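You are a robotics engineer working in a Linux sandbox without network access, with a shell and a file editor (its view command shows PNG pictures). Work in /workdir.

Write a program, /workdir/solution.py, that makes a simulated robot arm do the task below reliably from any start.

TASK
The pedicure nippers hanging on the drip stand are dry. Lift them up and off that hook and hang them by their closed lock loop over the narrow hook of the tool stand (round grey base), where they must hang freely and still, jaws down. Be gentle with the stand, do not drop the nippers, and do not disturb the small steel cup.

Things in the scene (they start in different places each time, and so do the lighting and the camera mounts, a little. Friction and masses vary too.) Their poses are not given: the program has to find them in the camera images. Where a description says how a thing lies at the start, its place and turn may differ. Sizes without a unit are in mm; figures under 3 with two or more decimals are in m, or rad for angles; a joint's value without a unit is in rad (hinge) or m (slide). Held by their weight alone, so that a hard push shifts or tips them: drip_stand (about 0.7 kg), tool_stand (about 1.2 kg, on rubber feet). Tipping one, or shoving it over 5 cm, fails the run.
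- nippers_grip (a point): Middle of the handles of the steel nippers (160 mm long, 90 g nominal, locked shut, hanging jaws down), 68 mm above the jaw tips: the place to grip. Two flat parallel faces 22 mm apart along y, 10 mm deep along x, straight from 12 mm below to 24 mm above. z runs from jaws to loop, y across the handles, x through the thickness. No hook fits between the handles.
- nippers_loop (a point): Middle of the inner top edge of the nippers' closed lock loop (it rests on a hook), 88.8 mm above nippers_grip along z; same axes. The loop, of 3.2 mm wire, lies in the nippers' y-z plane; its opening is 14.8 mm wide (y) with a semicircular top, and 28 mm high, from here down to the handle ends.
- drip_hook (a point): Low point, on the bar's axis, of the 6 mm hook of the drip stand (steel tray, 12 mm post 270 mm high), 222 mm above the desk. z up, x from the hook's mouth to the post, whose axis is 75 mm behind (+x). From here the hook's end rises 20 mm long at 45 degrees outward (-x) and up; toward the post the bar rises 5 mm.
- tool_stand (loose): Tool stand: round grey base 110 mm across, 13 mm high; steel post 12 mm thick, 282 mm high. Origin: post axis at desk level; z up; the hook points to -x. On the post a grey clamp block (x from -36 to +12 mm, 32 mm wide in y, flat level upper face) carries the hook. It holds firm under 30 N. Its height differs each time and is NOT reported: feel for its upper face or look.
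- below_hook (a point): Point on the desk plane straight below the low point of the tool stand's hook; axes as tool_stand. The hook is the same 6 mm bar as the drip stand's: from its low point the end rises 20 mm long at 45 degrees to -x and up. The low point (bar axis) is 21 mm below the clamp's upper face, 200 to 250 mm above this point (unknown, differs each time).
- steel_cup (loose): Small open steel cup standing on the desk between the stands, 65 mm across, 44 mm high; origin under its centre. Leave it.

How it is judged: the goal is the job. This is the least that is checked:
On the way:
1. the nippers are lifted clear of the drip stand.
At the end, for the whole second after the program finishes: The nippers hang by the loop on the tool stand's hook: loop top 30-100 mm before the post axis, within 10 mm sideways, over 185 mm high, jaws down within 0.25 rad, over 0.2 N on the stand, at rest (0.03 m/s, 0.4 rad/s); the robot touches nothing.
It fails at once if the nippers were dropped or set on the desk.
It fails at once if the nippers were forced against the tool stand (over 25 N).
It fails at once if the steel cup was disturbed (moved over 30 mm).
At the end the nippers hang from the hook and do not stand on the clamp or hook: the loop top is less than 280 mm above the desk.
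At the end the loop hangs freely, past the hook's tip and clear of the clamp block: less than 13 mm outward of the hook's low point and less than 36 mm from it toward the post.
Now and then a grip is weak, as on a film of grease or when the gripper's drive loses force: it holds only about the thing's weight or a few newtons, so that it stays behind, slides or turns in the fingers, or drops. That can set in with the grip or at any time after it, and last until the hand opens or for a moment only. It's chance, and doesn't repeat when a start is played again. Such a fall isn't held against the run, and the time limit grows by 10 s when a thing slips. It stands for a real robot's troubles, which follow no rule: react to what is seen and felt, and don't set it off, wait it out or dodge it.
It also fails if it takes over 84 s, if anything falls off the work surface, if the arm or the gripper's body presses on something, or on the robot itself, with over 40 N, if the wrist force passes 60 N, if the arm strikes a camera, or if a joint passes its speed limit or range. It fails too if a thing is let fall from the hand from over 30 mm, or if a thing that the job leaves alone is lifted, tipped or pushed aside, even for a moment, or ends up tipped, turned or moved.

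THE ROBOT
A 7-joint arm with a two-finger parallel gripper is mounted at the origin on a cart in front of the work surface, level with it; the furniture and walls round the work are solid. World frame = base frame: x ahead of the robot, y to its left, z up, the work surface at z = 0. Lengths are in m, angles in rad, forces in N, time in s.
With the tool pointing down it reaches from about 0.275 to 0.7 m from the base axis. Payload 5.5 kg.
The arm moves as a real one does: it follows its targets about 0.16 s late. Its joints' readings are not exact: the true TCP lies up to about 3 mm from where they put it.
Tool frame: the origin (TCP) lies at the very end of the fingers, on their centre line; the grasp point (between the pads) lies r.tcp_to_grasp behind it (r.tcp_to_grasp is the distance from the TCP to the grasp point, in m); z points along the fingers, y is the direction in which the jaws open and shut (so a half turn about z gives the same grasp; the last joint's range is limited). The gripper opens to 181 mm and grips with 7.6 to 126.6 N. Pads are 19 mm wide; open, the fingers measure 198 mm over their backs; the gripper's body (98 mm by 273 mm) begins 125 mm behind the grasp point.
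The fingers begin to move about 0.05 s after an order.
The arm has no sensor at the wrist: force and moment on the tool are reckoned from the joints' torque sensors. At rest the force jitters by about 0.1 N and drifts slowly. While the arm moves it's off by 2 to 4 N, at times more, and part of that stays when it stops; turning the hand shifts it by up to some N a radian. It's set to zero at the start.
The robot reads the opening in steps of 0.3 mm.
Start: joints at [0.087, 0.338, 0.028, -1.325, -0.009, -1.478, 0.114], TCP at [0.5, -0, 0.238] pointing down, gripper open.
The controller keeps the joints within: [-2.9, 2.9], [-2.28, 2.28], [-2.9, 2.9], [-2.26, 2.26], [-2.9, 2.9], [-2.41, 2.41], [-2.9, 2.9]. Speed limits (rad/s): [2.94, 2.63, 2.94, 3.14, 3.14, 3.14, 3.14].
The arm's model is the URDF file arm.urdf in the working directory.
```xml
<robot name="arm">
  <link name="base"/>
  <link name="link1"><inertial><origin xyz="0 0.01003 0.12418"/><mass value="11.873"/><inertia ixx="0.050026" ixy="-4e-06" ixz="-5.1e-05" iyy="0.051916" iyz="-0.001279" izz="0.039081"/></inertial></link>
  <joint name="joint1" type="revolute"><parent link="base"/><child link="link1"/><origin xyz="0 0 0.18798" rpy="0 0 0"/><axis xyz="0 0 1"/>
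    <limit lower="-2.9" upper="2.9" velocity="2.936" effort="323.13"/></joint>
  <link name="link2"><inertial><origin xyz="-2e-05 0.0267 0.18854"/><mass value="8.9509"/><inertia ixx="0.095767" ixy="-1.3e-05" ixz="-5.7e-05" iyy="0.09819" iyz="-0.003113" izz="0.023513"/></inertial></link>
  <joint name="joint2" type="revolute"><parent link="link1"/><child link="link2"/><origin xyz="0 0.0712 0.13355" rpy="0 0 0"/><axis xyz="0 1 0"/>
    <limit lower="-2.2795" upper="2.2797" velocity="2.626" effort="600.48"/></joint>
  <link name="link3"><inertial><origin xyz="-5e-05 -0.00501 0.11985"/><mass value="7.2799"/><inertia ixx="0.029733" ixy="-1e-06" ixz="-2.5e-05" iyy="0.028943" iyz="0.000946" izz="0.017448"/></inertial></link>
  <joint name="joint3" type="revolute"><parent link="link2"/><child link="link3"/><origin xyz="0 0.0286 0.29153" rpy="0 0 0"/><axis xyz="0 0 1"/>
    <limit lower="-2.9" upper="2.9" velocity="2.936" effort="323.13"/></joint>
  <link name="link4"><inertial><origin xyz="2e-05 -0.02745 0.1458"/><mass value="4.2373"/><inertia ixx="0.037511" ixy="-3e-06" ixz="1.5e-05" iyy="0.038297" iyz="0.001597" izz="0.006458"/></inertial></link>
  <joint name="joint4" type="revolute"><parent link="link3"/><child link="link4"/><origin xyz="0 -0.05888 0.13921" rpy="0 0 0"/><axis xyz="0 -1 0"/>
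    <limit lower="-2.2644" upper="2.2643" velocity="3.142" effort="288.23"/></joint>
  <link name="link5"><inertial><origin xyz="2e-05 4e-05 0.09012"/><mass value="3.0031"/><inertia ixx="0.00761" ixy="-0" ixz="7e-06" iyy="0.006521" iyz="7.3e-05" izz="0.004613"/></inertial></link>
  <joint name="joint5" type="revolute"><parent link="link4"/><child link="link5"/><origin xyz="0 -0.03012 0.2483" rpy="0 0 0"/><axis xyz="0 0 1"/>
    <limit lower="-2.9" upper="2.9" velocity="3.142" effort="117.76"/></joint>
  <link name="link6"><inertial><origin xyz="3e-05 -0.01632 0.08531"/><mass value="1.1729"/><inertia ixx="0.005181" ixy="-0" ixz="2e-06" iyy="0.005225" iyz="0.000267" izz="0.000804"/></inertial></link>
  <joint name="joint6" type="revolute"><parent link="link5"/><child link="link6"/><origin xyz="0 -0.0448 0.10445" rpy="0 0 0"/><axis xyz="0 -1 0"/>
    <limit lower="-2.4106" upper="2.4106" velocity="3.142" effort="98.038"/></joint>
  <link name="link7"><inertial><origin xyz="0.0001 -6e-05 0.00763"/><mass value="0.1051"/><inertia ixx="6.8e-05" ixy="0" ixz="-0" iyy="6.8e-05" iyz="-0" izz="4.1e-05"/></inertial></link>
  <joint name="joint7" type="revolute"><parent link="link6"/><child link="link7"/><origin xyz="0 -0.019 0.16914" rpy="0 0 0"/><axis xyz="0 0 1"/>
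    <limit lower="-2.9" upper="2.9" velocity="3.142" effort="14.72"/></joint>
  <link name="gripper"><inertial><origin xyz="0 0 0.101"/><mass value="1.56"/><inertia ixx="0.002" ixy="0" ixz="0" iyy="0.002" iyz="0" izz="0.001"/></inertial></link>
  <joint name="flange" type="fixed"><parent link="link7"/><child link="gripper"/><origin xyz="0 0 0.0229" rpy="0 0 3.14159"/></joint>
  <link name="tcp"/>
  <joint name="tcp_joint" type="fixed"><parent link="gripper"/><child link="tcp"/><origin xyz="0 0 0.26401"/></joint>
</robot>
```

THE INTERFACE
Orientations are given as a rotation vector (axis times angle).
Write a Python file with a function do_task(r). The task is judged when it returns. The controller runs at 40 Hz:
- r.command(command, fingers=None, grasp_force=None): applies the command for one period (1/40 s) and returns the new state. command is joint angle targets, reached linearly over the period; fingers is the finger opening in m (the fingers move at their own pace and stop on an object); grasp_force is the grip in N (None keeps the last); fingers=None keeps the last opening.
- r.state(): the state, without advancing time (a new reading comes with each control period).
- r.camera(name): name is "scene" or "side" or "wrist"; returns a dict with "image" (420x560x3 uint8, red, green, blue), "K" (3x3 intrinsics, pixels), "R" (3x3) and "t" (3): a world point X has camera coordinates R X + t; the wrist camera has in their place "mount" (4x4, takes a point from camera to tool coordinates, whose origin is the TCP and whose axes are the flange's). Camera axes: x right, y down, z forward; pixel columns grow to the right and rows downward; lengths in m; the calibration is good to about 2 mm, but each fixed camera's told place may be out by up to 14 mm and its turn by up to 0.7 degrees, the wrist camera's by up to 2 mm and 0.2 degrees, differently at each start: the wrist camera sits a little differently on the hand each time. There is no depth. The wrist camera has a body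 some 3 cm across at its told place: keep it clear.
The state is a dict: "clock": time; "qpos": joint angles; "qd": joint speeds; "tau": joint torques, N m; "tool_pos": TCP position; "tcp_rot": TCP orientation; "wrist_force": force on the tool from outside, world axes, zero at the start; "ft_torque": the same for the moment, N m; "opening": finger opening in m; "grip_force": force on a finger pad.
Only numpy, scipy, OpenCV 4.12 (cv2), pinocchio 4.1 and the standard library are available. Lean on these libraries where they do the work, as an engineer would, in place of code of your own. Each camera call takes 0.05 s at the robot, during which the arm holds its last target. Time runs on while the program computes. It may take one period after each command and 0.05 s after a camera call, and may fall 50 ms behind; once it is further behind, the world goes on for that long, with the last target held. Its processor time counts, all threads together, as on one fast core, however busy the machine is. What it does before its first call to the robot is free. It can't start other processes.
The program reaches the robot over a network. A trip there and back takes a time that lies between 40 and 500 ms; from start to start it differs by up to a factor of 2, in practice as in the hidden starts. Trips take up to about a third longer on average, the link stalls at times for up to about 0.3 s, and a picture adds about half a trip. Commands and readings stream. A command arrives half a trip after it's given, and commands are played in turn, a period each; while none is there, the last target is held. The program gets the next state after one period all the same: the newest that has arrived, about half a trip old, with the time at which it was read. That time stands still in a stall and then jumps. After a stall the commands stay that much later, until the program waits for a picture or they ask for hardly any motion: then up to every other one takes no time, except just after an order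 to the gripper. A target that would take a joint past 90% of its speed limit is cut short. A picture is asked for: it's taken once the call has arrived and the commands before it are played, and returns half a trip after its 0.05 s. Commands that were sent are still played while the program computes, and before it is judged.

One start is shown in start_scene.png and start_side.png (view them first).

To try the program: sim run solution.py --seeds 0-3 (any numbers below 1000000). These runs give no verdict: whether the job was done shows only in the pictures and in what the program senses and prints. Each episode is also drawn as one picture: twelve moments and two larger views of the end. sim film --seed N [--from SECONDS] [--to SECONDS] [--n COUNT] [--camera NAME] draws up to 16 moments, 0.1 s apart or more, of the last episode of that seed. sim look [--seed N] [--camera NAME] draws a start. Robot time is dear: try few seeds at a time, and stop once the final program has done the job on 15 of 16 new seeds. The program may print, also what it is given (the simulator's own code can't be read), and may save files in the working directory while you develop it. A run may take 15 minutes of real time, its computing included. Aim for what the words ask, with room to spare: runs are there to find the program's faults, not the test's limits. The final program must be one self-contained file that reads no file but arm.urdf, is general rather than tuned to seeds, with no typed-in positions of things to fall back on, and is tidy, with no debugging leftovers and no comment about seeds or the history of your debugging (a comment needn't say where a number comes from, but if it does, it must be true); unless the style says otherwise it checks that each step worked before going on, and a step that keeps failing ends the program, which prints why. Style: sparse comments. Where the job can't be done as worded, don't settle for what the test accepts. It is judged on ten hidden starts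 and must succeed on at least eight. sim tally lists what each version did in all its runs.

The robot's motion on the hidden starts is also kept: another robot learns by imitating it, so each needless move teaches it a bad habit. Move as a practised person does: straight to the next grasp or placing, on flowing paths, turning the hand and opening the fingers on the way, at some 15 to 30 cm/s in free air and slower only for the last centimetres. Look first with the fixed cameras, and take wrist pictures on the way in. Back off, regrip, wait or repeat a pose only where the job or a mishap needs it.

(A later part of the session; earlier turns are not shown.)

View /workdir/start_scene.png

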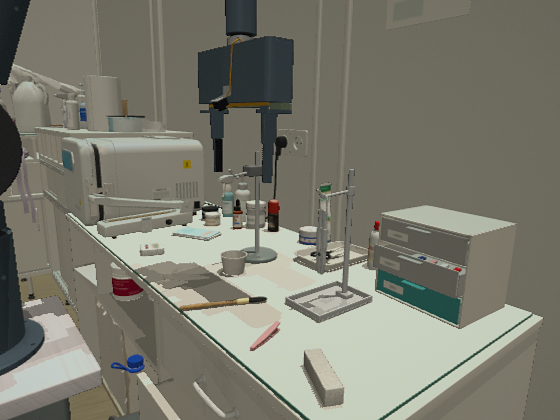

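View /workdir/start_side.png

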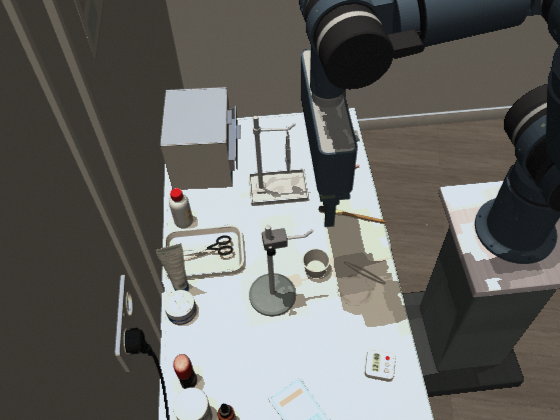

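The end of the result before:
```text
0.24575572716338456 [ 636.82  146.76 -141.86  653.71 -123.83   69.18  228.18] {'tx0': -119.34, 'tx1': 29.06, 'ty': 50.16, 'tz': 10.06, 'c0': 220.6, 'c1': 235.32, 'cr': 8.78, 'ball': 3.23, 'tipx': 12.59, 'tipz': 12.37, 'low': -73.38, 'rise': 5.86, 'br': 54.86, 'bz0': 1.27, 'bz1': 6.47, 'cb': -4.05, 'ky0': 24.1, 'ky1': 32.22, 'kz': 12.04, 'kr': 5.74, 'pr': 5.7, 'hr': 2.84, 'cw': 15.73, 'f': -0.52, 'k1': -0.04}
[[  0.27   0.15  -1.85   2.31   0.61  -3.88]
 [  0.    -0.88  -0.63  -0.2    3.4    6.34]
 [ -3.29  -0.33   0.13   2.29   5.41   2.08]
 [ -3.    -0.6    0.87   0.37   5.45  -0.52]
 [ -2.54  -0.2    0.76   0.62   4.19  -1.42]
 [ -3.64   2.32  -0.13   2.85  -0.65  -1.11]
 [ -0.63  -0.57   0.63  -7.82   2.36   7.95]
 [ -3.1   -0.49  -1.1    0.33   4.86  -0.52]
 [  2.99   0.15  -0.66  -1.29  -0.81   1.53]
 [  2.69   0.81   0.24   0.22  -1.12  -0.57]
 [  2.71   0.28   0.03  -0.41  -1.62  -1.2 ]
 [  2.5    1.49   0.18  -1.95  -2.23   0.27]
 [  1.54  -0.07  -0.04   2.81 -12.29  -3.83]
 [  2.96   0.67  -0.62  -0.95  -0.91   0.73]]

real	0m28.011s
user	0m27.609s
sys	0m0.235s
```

```bash
cd /workdir; cat > p1.py <<'E'
"""Move the pedicure nippers from the drip stand's hook to the tool stand's hook.

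Stands and nippers are found by fitting their outlines to image edges. The hand
leans forward so that the wrist camera sees loop and hook in the same picture.
"""
from functools import cached_property
from itertools import product

import cv2
import numpy as np
import pinocchio as pin
from scipy.ndimage import maximum_filter
from scipy.spatial import ConvexHull

cv2.setNumThreads(1)
inv, norm = np.linalg.inv, np.linalg.norm

MM = 1e-3
DT = 1 / 40
UP = np.array([0.0, 0.0, 1.0])

HOOK_X = -0.075         # low point of either hook, from its post
HOOK_END = 0.0141       # reach and rise of a hook's upturned end
BAR_RADIUS = 0.003
DRIP_HOOK_Z = 0.222
LOOP_Z = 0.0888         # inner top of the loop above the grip point
THREAD_GAP = 0.012      # loop top above the bar's axis while it passes along the hook


class Failure(Exception):
    pass


def pose(position=(0, 0, 0), rotvec=(0, 0, 0)):
    T = np.eye(4)
    T[:3, :3] = pin.exp3(np.array(rotvec, float))
    T[:3, 3] = position
    return T


def upright(x, y, yaw, z=0.0):
    return pose((x, y, z), (0, 0, yaw))


def apply(T, points):
    return np.asarray(points) @ T[:3, :3].T + T[:3, 3]


def span(lo, hi, step):
    return np.arange(lo, hi + step / 2, step)


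def grid(xs, ys, zs=(0.0,)):
    return np.stack(np.meshgrid(xs, ys, zs, indexing="ij"), -1).reshape(-1, 3)


# ---------------------------------------------------------------- shapes, in mm

class Solid:
    """A convex part. A dark one is mostly darker than what lies behind it."""

    def __init__(self, *vertices, dark=False, weight=1.0):
        hull = ConvexHull(np.vstack(vertices) * MM)
        self.vertices = hull.points[hull.vertices]
        self.planes = np.unique(hull.equations.round(6), axis=0)
        self.dark, self.weight = dark, weight


def rod(a, b, radius, sides=16):
    u, v = np.linalg.svd(np.subtract(b, a)[None])[2][1:]
    angle = np.arange(sides)[:, None] * 2 * np.pi / sides
    ring = radius * (np.cos(angle) * u + np.sin(angle) * v)
    return np.vstack([ring + a, ring + b])


def ball(centre, radius):
    spokes = np.delete(grid(*[(-1, 0, 1)] * 3), 13, axis=0)
    return spokes / norm(spokes, axis=1, keepdims=True) * radius + centre


def box(xs, ys, zs, rounding=0):
    corners = grid(*[(lo + rounding, hi - rounding) for lo, hi in (xs, ys, zs)])
    return np.vstack([ball(c, rounding) for c in corners]) if rounding else corners


def hook_parts(z, root_x):
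    low = np.array([HOOK_X / MM, 0, z])
    tip = low + np.array([-1, 0, 1]) * HOOK_END / MM
    return [Solid(rod(low, (root_x, 0, z + 5), 3), weight=1.5),
            Solid(rod(low, tip, 3), ball(tip, 3.4), weight=1.5)]


def nippers_parts():
    arch = [(0, 9 * np.cos(a), 81.4 + 9 * np.sin(a)) for a in np.linspace(0, np.pi, 6)]
    wire = [(0, 9, 60)] + arch + [(0, -9, 60)]
    return [Solid(box((-5, 5), (-11, 11), (-13, 24)), dark=True),
            Solid(box((-4.5, 4.5), (-9.5, 9.5), (-47, -13)), dark=True),
            Solid(box((-3, 3), (-7, 7), (-48, -47)), box((-3, 3), (-5, 5), (-68, -67)), dark=True),
            Solid(box((-4, 4), (-9, 9), (24, 60)), dark=True, weight=0.5)
            ] + [Solid(rod(a, b, 1.6, 8)) for a, b in zip(wire, wire[1:])]


DRIP_STAND = [Solid(box((-120, 30), (-50, 50), (0, 11)), dark=True, weight=0.7),
              Solid(rod((0, 0, 11), (0, 0, 270), 6), dark=True),
              Solid(rod((0, 0, 220), (0, 0, 235), 9), dark=True)] + hook_parts(DRIP_HOOK_Z / MM, 0)
TOOL_POST = [Solid(rod((0, 0, 1.5), (0, 0, 9), 55, 40), dark=True),
             Solid(rod((0, 0, 13), (0, 0, 282), 6), dark=True)]
TOOL_CLAMP = [Solid(box((-36, 12), (-16, 16), (-5, 21), 3), dark=True),
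              Solid(rod((0, 24, 8), (0, 33, 8), 9), dark=True, weight=0.5)] + hook_parts(0, -34)
NIPPERS = nippers_parts()
PALM = [Solid(box((-52, 52), (-137, 137), (-235, -134)), weight=0)]
FINGER = [Solid(box((-11, 11), (-0.5, 10), (-80, 1)), weight=0),
          Solid(box((-16, 16), (-0.5, 30), (-136, -72)), weight=0)]


def hand_model(tool, opening):
    return [(PALM, tool)] + [(FINGER, tool @ pose(rotvec=(0, 0, turn)) @ pose((0, opening / 2, 0)))
                             for turn in (0, np.pi)]


def hanging(hook):
    """Pose of the nippers at rest on a hook, given the pose of its low point."""
    return hook @ pose((0.0015, 0, BAR_RADIUS - LOOP_Z))


def low_point(x, y, yaw, z=DRIP_HOOK_Z):
    return upright(x, y, yaw, z) @ pose((HOOK_X, 0, 0))


def drip_model(x, y, yaw):
    return [(DRIP_STAND, upright(x, y, yaw)), (NIPPERS[:4], hanging(low_point(x, y, yaw)))]


def tool_model(x, y, yaw, z):
    return [(TOOL_POST, upright(x, y, yaw)), (TOOL_CLAMP, upright(x, y, yaw, z))]


# ---------------------------------------------------------------- edge fitting

class View:
    """One picture, with its camera pose T (world to camera) and the hand as it stood."""
    BINS = 16

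    def __init__(self, shot, tool, opening):
        self.K = np.array(shot["K"])
        self.tool, self.hand = tool, hand_model(tool, opening)
        self.on_wrist = "mount" in shot
        if self.on_wrist:
            self.T = inv(tool @ np.array(shot["mount"]))
            self.doubt = np.repeat([0.0015, 0.004], 3)
        else:
            self.T = np.vstack([np.c_[shot["R"], shot["t"]], [0, 0, 0, 1]])
            self.doubt = np.repeat([0.01, 0.01], 3)
        self.told = self.T
        image = cv2.GaussianBlur(shot["image"].astype(np.float32), (0, 0), 0.6)
        level = 8 * (cv2.blur(image, (25, 25)) + 15)
        self.gx, self.gy = cv2.Sobel(image, -1, 1, 0) / level, cv2.Sobel(image, -1, 0, 1) / level
        self.size = np.array(image.shape[1::-1])

    def pixels(self, in_camera):
        return in_camera[..., :2] / in_camera[..., 2:] * np.diag(self.K)[:2] + self.K[:2, 2]

    def as_told(self, point):
        """Where a fitted point lies for the arm, whose own errors go with the camera."""
        return apply(inv(self.told) @ self.T, point)

    @cached_property
    def edges(self):
        """Edge evidence by direction of the outward normal: for any part, then for dark ones."""
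        gx, gy = (cv2.cvtColor(g, cv2.COLOR_RGB2GRAY) for g in (self.gx, self.gy))
        size, angle = cv2.cartToPolar(gx, gy)
        size = cv2.convertScaleAbs(size / (size + 0.04), alpha=255)
        size[[0, -1]] = size[:, [0, -1]] = 0
        angle = cv2.convertScaleAbs(angle, alpha=255 / (2 * np.pi))
        maps = []
        for k in range(self.BINS):
            match = np.cos(2 * np.pi * (np.arange(256) / 255 - k / self.BINS)).clip(0) ** 10
            evidence = cv2.multiply(size, cv2.LUT(angle, np.uint8(255 * match)), scale=1 / 255)
            maps.append(cv2.dilate(evidence, None) if self.on_wrist else evidence)
        maps = np.array(maps)
        reverse = np.roll(maps, self.BINS // 2, axis=0)
        return np.vstack([np.maximum(maps, reverse), np.maximum(maps, reverse // 3)])


class Outline:
    """Visible silhouette points of a model, which is a list of (parts, pose)."""

    def __init__(self, model, view, spacing, crop=True):
        self.view = view
        solids = [(part, view.T @ T, body) for body, (parts, T) in
                  enumerate(model + (view.hand if crop else [])) for part in parts]
        points, normals, owner, bounds = [], [], [], []
        for i, (part, T, _) in enumerate(solids):
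            V = apply(T, part.vertices)
            V[:, 2] = np.maximum(V[:, 2], 0.01)
            uv = view.pixels(V)
            bounds.append((uv.min(0) - 2, uv.max(0) + 2))
            if not part.weight:
                continue
            a = cv2.convexHull(uv.astype(np.float32), returnPoints=False)[:, 0]
            b = np.append(a[1:], a[0])
            side = uv[b] - uv[a]
            length = np.hypot(*side.T)
            end = np.cumsum(length)
            s = np.arange(spacing / 2, end[-1], spacing)
            k = np.searchsorted(end, s)
            f, first, last = ((end[k] - s) / length[k])[:, None], V[a[k]], V[b[k]]
            f = f * last[:, 2:] / (f * last[:, 2:] + (1 - f) * first[:, 2:])
            points.append(last + f * (first - last))
            normals.append(side[k, ::-1] * (1, -1) / length[k, None])
            owner.append(np.full(len(s), i))
        points, normals, owner = map(np.concatenate, (points, normals, owner))
        uv = view.pixels(points)
        seen = ((uv > 2) & (uv < view.size - 3)).all(1) | (not crop)
        for i, ((part, T, _), (lo, hi)) in enumerate(zip(solids, bounds)):
            near = np.flatnonzero(seen & (owner != i) & ((uv > lo) & (uv < hi)).all(1))
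            n = part.planes[:, :3] @ T[:3, :3].T
            rate = points[near] @ n.T + 1e-12
            hit = (n @ T[:3, 3] - part.planes[:, 3] + 0.2 * MM) / rate
            enter, leave = np.where(rate < 0, hit, 0).max(1), np.where(rate > 0, hit, 1).min(1)
            seen[near[enter < np.minimum(leave, 1)]] = False
        self.points, self.normals, self.uv = points[seen], normals[seen], uv[seen]
        traits = np.array([(part.dark, part.weight, body) for part, _, body in solids])[owner[seen]]
        self.dark, self.weight, self.body = traits[:, 0] > 0, traits[:, 1], traits[:, 2].astype(int)

    def score(self, shifts=((0, 0, 0),), body=None):
        """Mean edge evidence, 0 to 1, with the outline moved by each of the world shifts."""
        view = self.view
        use = np.ones_like(self.dark) if body is None else self.body == body
        P, S = np.float32(self.points[use]), np.float32(np.array(shifts) @ view.T[:3, :3].T)
        K, depth = np.float32(view.K), S[:, 2:] + P[:, 2]
        u, v = (np.int32((S[:, i, None] + P[:, i]) / depth * K[i, i] + (K[i, 2] + 0.5))
                .clip(0, view.size[i] - 1) for i in (0, 1))
        turn = np.arctan2(self.normals[use, 1], self.normals[use, 0]) / (2 * np.pi)
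        layer = np.rint(turn * view.BINS).astype(int) % view.BINS + view.BINS * self.dark[use]
        weight = np.float32(self.weight[use])
        return view.edges[layer, v, u] @ weight / (255 * (weight.sum() + 5))

    def candidates(self, reach):
        """Offsets in pixels along each normal, and the strength of the edges that peak there."""
        offsets = span(-reach, reach, 0.5)
        at = np.float32(self.uv[:, None] + offsets[:, None] * self.normals[:, None])
        nx, ny = self.normals.T[:, :, None, None]
        gx, gy = (cv2.remap(g, at, None, cv2.INTER_CUBIC) for g in (self.view.gx, self.view.gy))
        across, along = gx * nx + gy * ny, abs(gx * ny - gy * nx).mean(2)
        size = abs(across).mean(2)
        left, mid, right = size[:, :-2], size[:, 1:-1], size[:, 2:]
        fine = 0.25 * (right - left) / np.maximum(2 * mid - left - right, 1e-6)
        clean = (size - along).clip(0) ** 2
        strength = clean / (clean + 0.03 ** 2) * np.where(self.dark[:, None] & (across.sum(2) < 0), 0.4, 1)
        return offsets[1:-1] + fine.clip(-0.5, 0.5), strength[:, 1:-1] * ((mid > left) & (mid >= right))


def fit(build, start, doubt, views, widths=(2.5, 1.5, 0.8)):
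    """Adjust the parameters of build(x), and each view's pose, until outlines lie on edges."""
    n, step = len(start), 1e-5
    origins = [view.T for view in views]
    prior = np.concatenate([doubt] + [view.doubt for view in views]) ** -2.0
    total = np.zeros(len(prior))
    for width in widths:
        x = start + total[:n]
        model = build(x)
        back = inv([T for _, T in model])
        twists = [(np.array([T for _, T in build(x + step * e)]) @ back - np.eye(4)) / step
                  for e in np.eye(n)]
        rows = []
        for i, view in enumerate(views):
            line = Outline(model, view, 2.5 if view.on_wrist else 1.5)
            P = line.points
            if not len(P):
                continue
            pull = line.normals * np.diag(view.K)[:2] / P[:, 2:]
            pull = np.c_[pull, -(pull * P[:, :2]).sum(1) / P[:, 2]]
            motion = (view.T @ twists @ inv(view.T))[:, line.body, :3]
            J = np.zeros((len(P), len(prior)))
            J[:, :n] = np.einsum("kpij,pj,pi->pk", motion, np.c_[P, np.ones(len(P))], pull)
            J[:, n + 6 * i:n + 6 * i + 6] = np.c_[pull, np.cross(P, pull)]
            rows.append((J, line.weight, *line.candidates(np.ceil(2 * width + 1))))
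        if not rows:
            raise Failure("what should be measured is out of sight")
        J, weight, offsets, strength = map(np.concatenate, zip(*rows))
        delta = np.zeros(len(prior))
        for _ in range(6):
            like = strength * np.exp(-0.5 * ((offsets - (J @ delta)[:, None]) / width) ** 2)
            like *= (weight / (like.sum(1) + 0.2))[:, None]
            delta = np.linalg.solve(J.T * like.sum(1) @ J + np.diag(prior),
                                    J.T @ (like * offsets).sum(1) - prior * total)
        total += delta
        for view, origin, shift in zip(views, origins, total[n:].reshape(-1, 2, 3)):
            view.T = pose(*shift) @ origin
    return start + total[:n]


def best_shift(model, view, shifts, spacing=3):
    scores = Outline(model, view, spacing).score(shifts)
    return scores.max(), shifts[scores.argmax()]


# ---------------------------------------------------------------- finding things

def search_desk(build, yaws, side, wrist):
    """Propose places over the whole reachable desk in the side view; let the wrist view decide."""
    xs, ys = span(0.40, 0.80, 0.004), span(-0.36, 0.36, 0.006)
    places = grid(xs, ys)
    centre = places.mean(0)
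    scores = np.array([Outline(build(*centre[:2], yaw), side, 6, crop=False).score(places - centre)
                       for yaw in yaws])
    best = scores.max(0)
    peaks = np.flatnonzero(best == maximum_filter(best.reshape(len(xs), -1), 13).ravel())
    nearby = grid(span(-0.036, 0.036, 0.003), span(-0.036, 0.036, 0.003))
    found = []
    for k in peaks[np.argsort(-best[peaks])[:3]]:
        likely = yaws[scores[:, k].argmax()]
        for yaw in likely + (span(-0.1, 0.1, 0.05) if len(yaws) > 1 else np.zeros(1)):
            score, shift = best_shift(build(*places[k, :2], yaw), wrist, nearby, 7)
            found.append((score + best[k], *(places[k] + shift)[:2], yaw))
    return np.array(max(found)[1:])


def find_stands(side, scene, wrist):
    """Return (x, y, yaw) of the drip stand and (x, y, yaw, hook height) of the tool stand."""
    def post_model(x, y, yaw):
        return [(TOOL_POST, upright(x, y, yaw))]

    views = [side, scene, wrist]
    drip = search_desk(drip_model, span(-0.6, 0.6, 0.12), side, wrist)
    post = search_desk(post_model, [0.0], side, wrist)
    for view in (side, scene):
        across = grid(span(-0.04, 0.04, 0.002), span(-0.04, 0.04, 0.002)) @ view.T[:3, :3]
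        view.T = view.T @ pose(best_shift(drip_model(*drip) + post_model(*post), view, across, 4)[1])
    x = fit(lambda x: drip_model(*x[:3]) + post_model(*x[3:]), np.r_[drip, post],
            [0.01, 0.01, 0.1] * 2, views, widths=(2.0,))
    yaws, heights = span(-0.6, 0.6, 0.06), span(-0.03, 0.03, 0.002)
    scores = np.array([sum(Outline(tool_model(*x[3:5], yaw, 0.225), view, 6 if view.on_wrist else 2)
                           .score(heights[:, None] * UP, body=1) for view in views) for yaw in yaws])
    i, j = np.unravel_index(scores.argmax(), scores.shape)
    x = fit(lambda x: drip_model(*x[:3]) + tool_model(*x[3:]), np.r_[x[:5], yaws[i], 0.225 + heights[j]],
            [0.01, 0.01, 0.1] * 2 + [0.01], views, widths=(1.5, 0.8))
    for name, model in (("drip", drip_model(*x[:3])), ("tool", tool_model(*x[3:]))):
        if np.mean([Outline(model, view, 5).score()[0] for view in views]) < 0.3:
            raise Failure(f"the {name} stand was not found")
    return x[:3], x[3:]
E
cat > tv.py <<'E'
import cv2,numpy as np
def over(S,im,view,model,k=3,size=(400,480),centre=None,gain=1.2):
    L=S.Outline(model,view,3 if view.on_wrist else 2)
    c=(L.uv.min(0)+L.uv.max(0))/2 if centre is None else np.array(centre)
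    A=np.array([[k,0,size[0]/2-k*c[0]],[0,k,size[1]/2-k*c[1]]])
    o=cv2.convertScaleAbs(cv2.warpAffine(np.ascontiguousarray(im[...,::-1]),A,size,flags=cv2.INTER_CUBIC),alpha=gain)
    for u in L.uv*k+A[:,2]: cv2.circle(o,tuple(np.int32(np.round(u))),1,(0,0,255),-1)
    return o
E
cat > t1.py <<'E'
import p1 as S,pickle,time,numpy as np,cv2
from tv import over
np.set_printoptions(precision=3,suppress=True,linewidth=160)
I=[]
for i in range(16):
    d=pickle.load(open(f'data/s{i}.pkl','rb'));s=d['s'];t=time.process_time()
    V=[S.View(d[n],S.pose(s['tool_pos'],s['tcp_rot']),s['opening']) for n in('side','scene','wrist')]
    a,b=S.find_stands(*V);t=time.process_time()-t
    print(i,a,b,round(t,2),np.array([[S.Outline(m,v,3).score()[0] for v in V] for m in(S.drip_model(*a),S.tool_model(*b))]).ravel())
    m=S.drip_model(*a)+S.tool_model(*b)
    I.append(np.hstack([over(S,d['side']['image'],V[0],m,1.8,(220,450),gain=1),over(S,d['scene']['image'],V[1],m[2:],3,(250,450),gain=1)]))
cv2.imwrite('a.png',np.vstack([np.hstack(I[i:i+4]) for i in range(0,16,4)]))
E
OMP_NUM_THREADS=1 python3 t1.py
```

View /workdir/a.png

```text
0 [ 0.639  0.148 -0.141] [ 0.655 -0.125  0.071  0.23 ] 0.47 [0.589 0.351 0.72  0.594 0.415 0.713]
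1 [ 0.621 -0.221  0.137] [ 0.639  0.158 -0.029  0.222] 0.34 [0.621 0.448 0.681 0.639 0.406 0.757]
2 [ 0.567  0.153 -0.121] [ 0.598 -0.139 -0.144  0.236] 0.31 [0.467 0.364 0.73  0.579 0.392 0.683]
3 [ 0.547  0.172 -0.057] [ 0.627 -0.195  0.071  0.217] 0.32 [0.542 0.469 0.733 0.629 0.541 0.702]
4 [ 0.602  0.175 -0.124] [ 0.572 -0.17  -0.103  0.25 ] 0.33 [0.598 0.395 0.729 0.687 0.474 0.741]
5 [ 0.591  0.219 -0.13 ] [ 0.602 -0.059  0.12   0.243] 0.33 [0.585 0.479 0.71  0.689 0.566 0.727]
6 [ 0.606  0.161 -0.038] [ 0.648 -0.144 -0.047  0.214] 0.33 [0.574 0.355 0.708 0.65  0.476 0.72 ]
7 [ 0.615 -0.133 -0.082] [0.643 0.2   0.077 0.241] 0.32 [0.662 0.451 0.726 0.592 0.464 0.76 ]
8 [0.612 0.213 0.087] [ 0.661 -0.173 -0.041  0.233] 0.33 [0.5   0.36  0.69  0.572 0.422 0.737]
9 [ 0.645 -0.058  0.079] [0.659 0.216 0.122 0.236] 0.34 [0.598 0.427 0.625 0.595 0.437 0.744]
10 [ 0.616  0.167 -0.103] [ 0.576 -0.171  0.09   0.24 ] 0.35 [0.431 0.405 0.652 0.617 0.442 0.752]
11 [ 0.589  0.135 -0.135] [ 0.591 -0.158 -0.104  0.229] 0.33 [0.404 0.298 0.701 0.577 0.364 0.69 ]
12 [ 0.6   -0.239 -0.098] [ 0.591  0.158 -0.117  0.247] 0.34 [0.639 0.407 0.704 0.616 0.472 0.753]
13 [ 0.635 -0.197  0.141] [0.648 0.123 0.061 0.213] 0.36 [0.627 0.388 0.712 0.564 0.367 0.683]
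14 [ 0.64  -0.162  0.111] [0.655 0.151 0.068 0.235] 0.36 [0.626 0.407 0.691 0.58  0.521 0.666]
15 [ 0.613  0.219 -0.139] [ 0.601 -0.174 -0.053  0.214] 0.34 [0.553 0.342 0.651 0.657 0.42  0.714]
```

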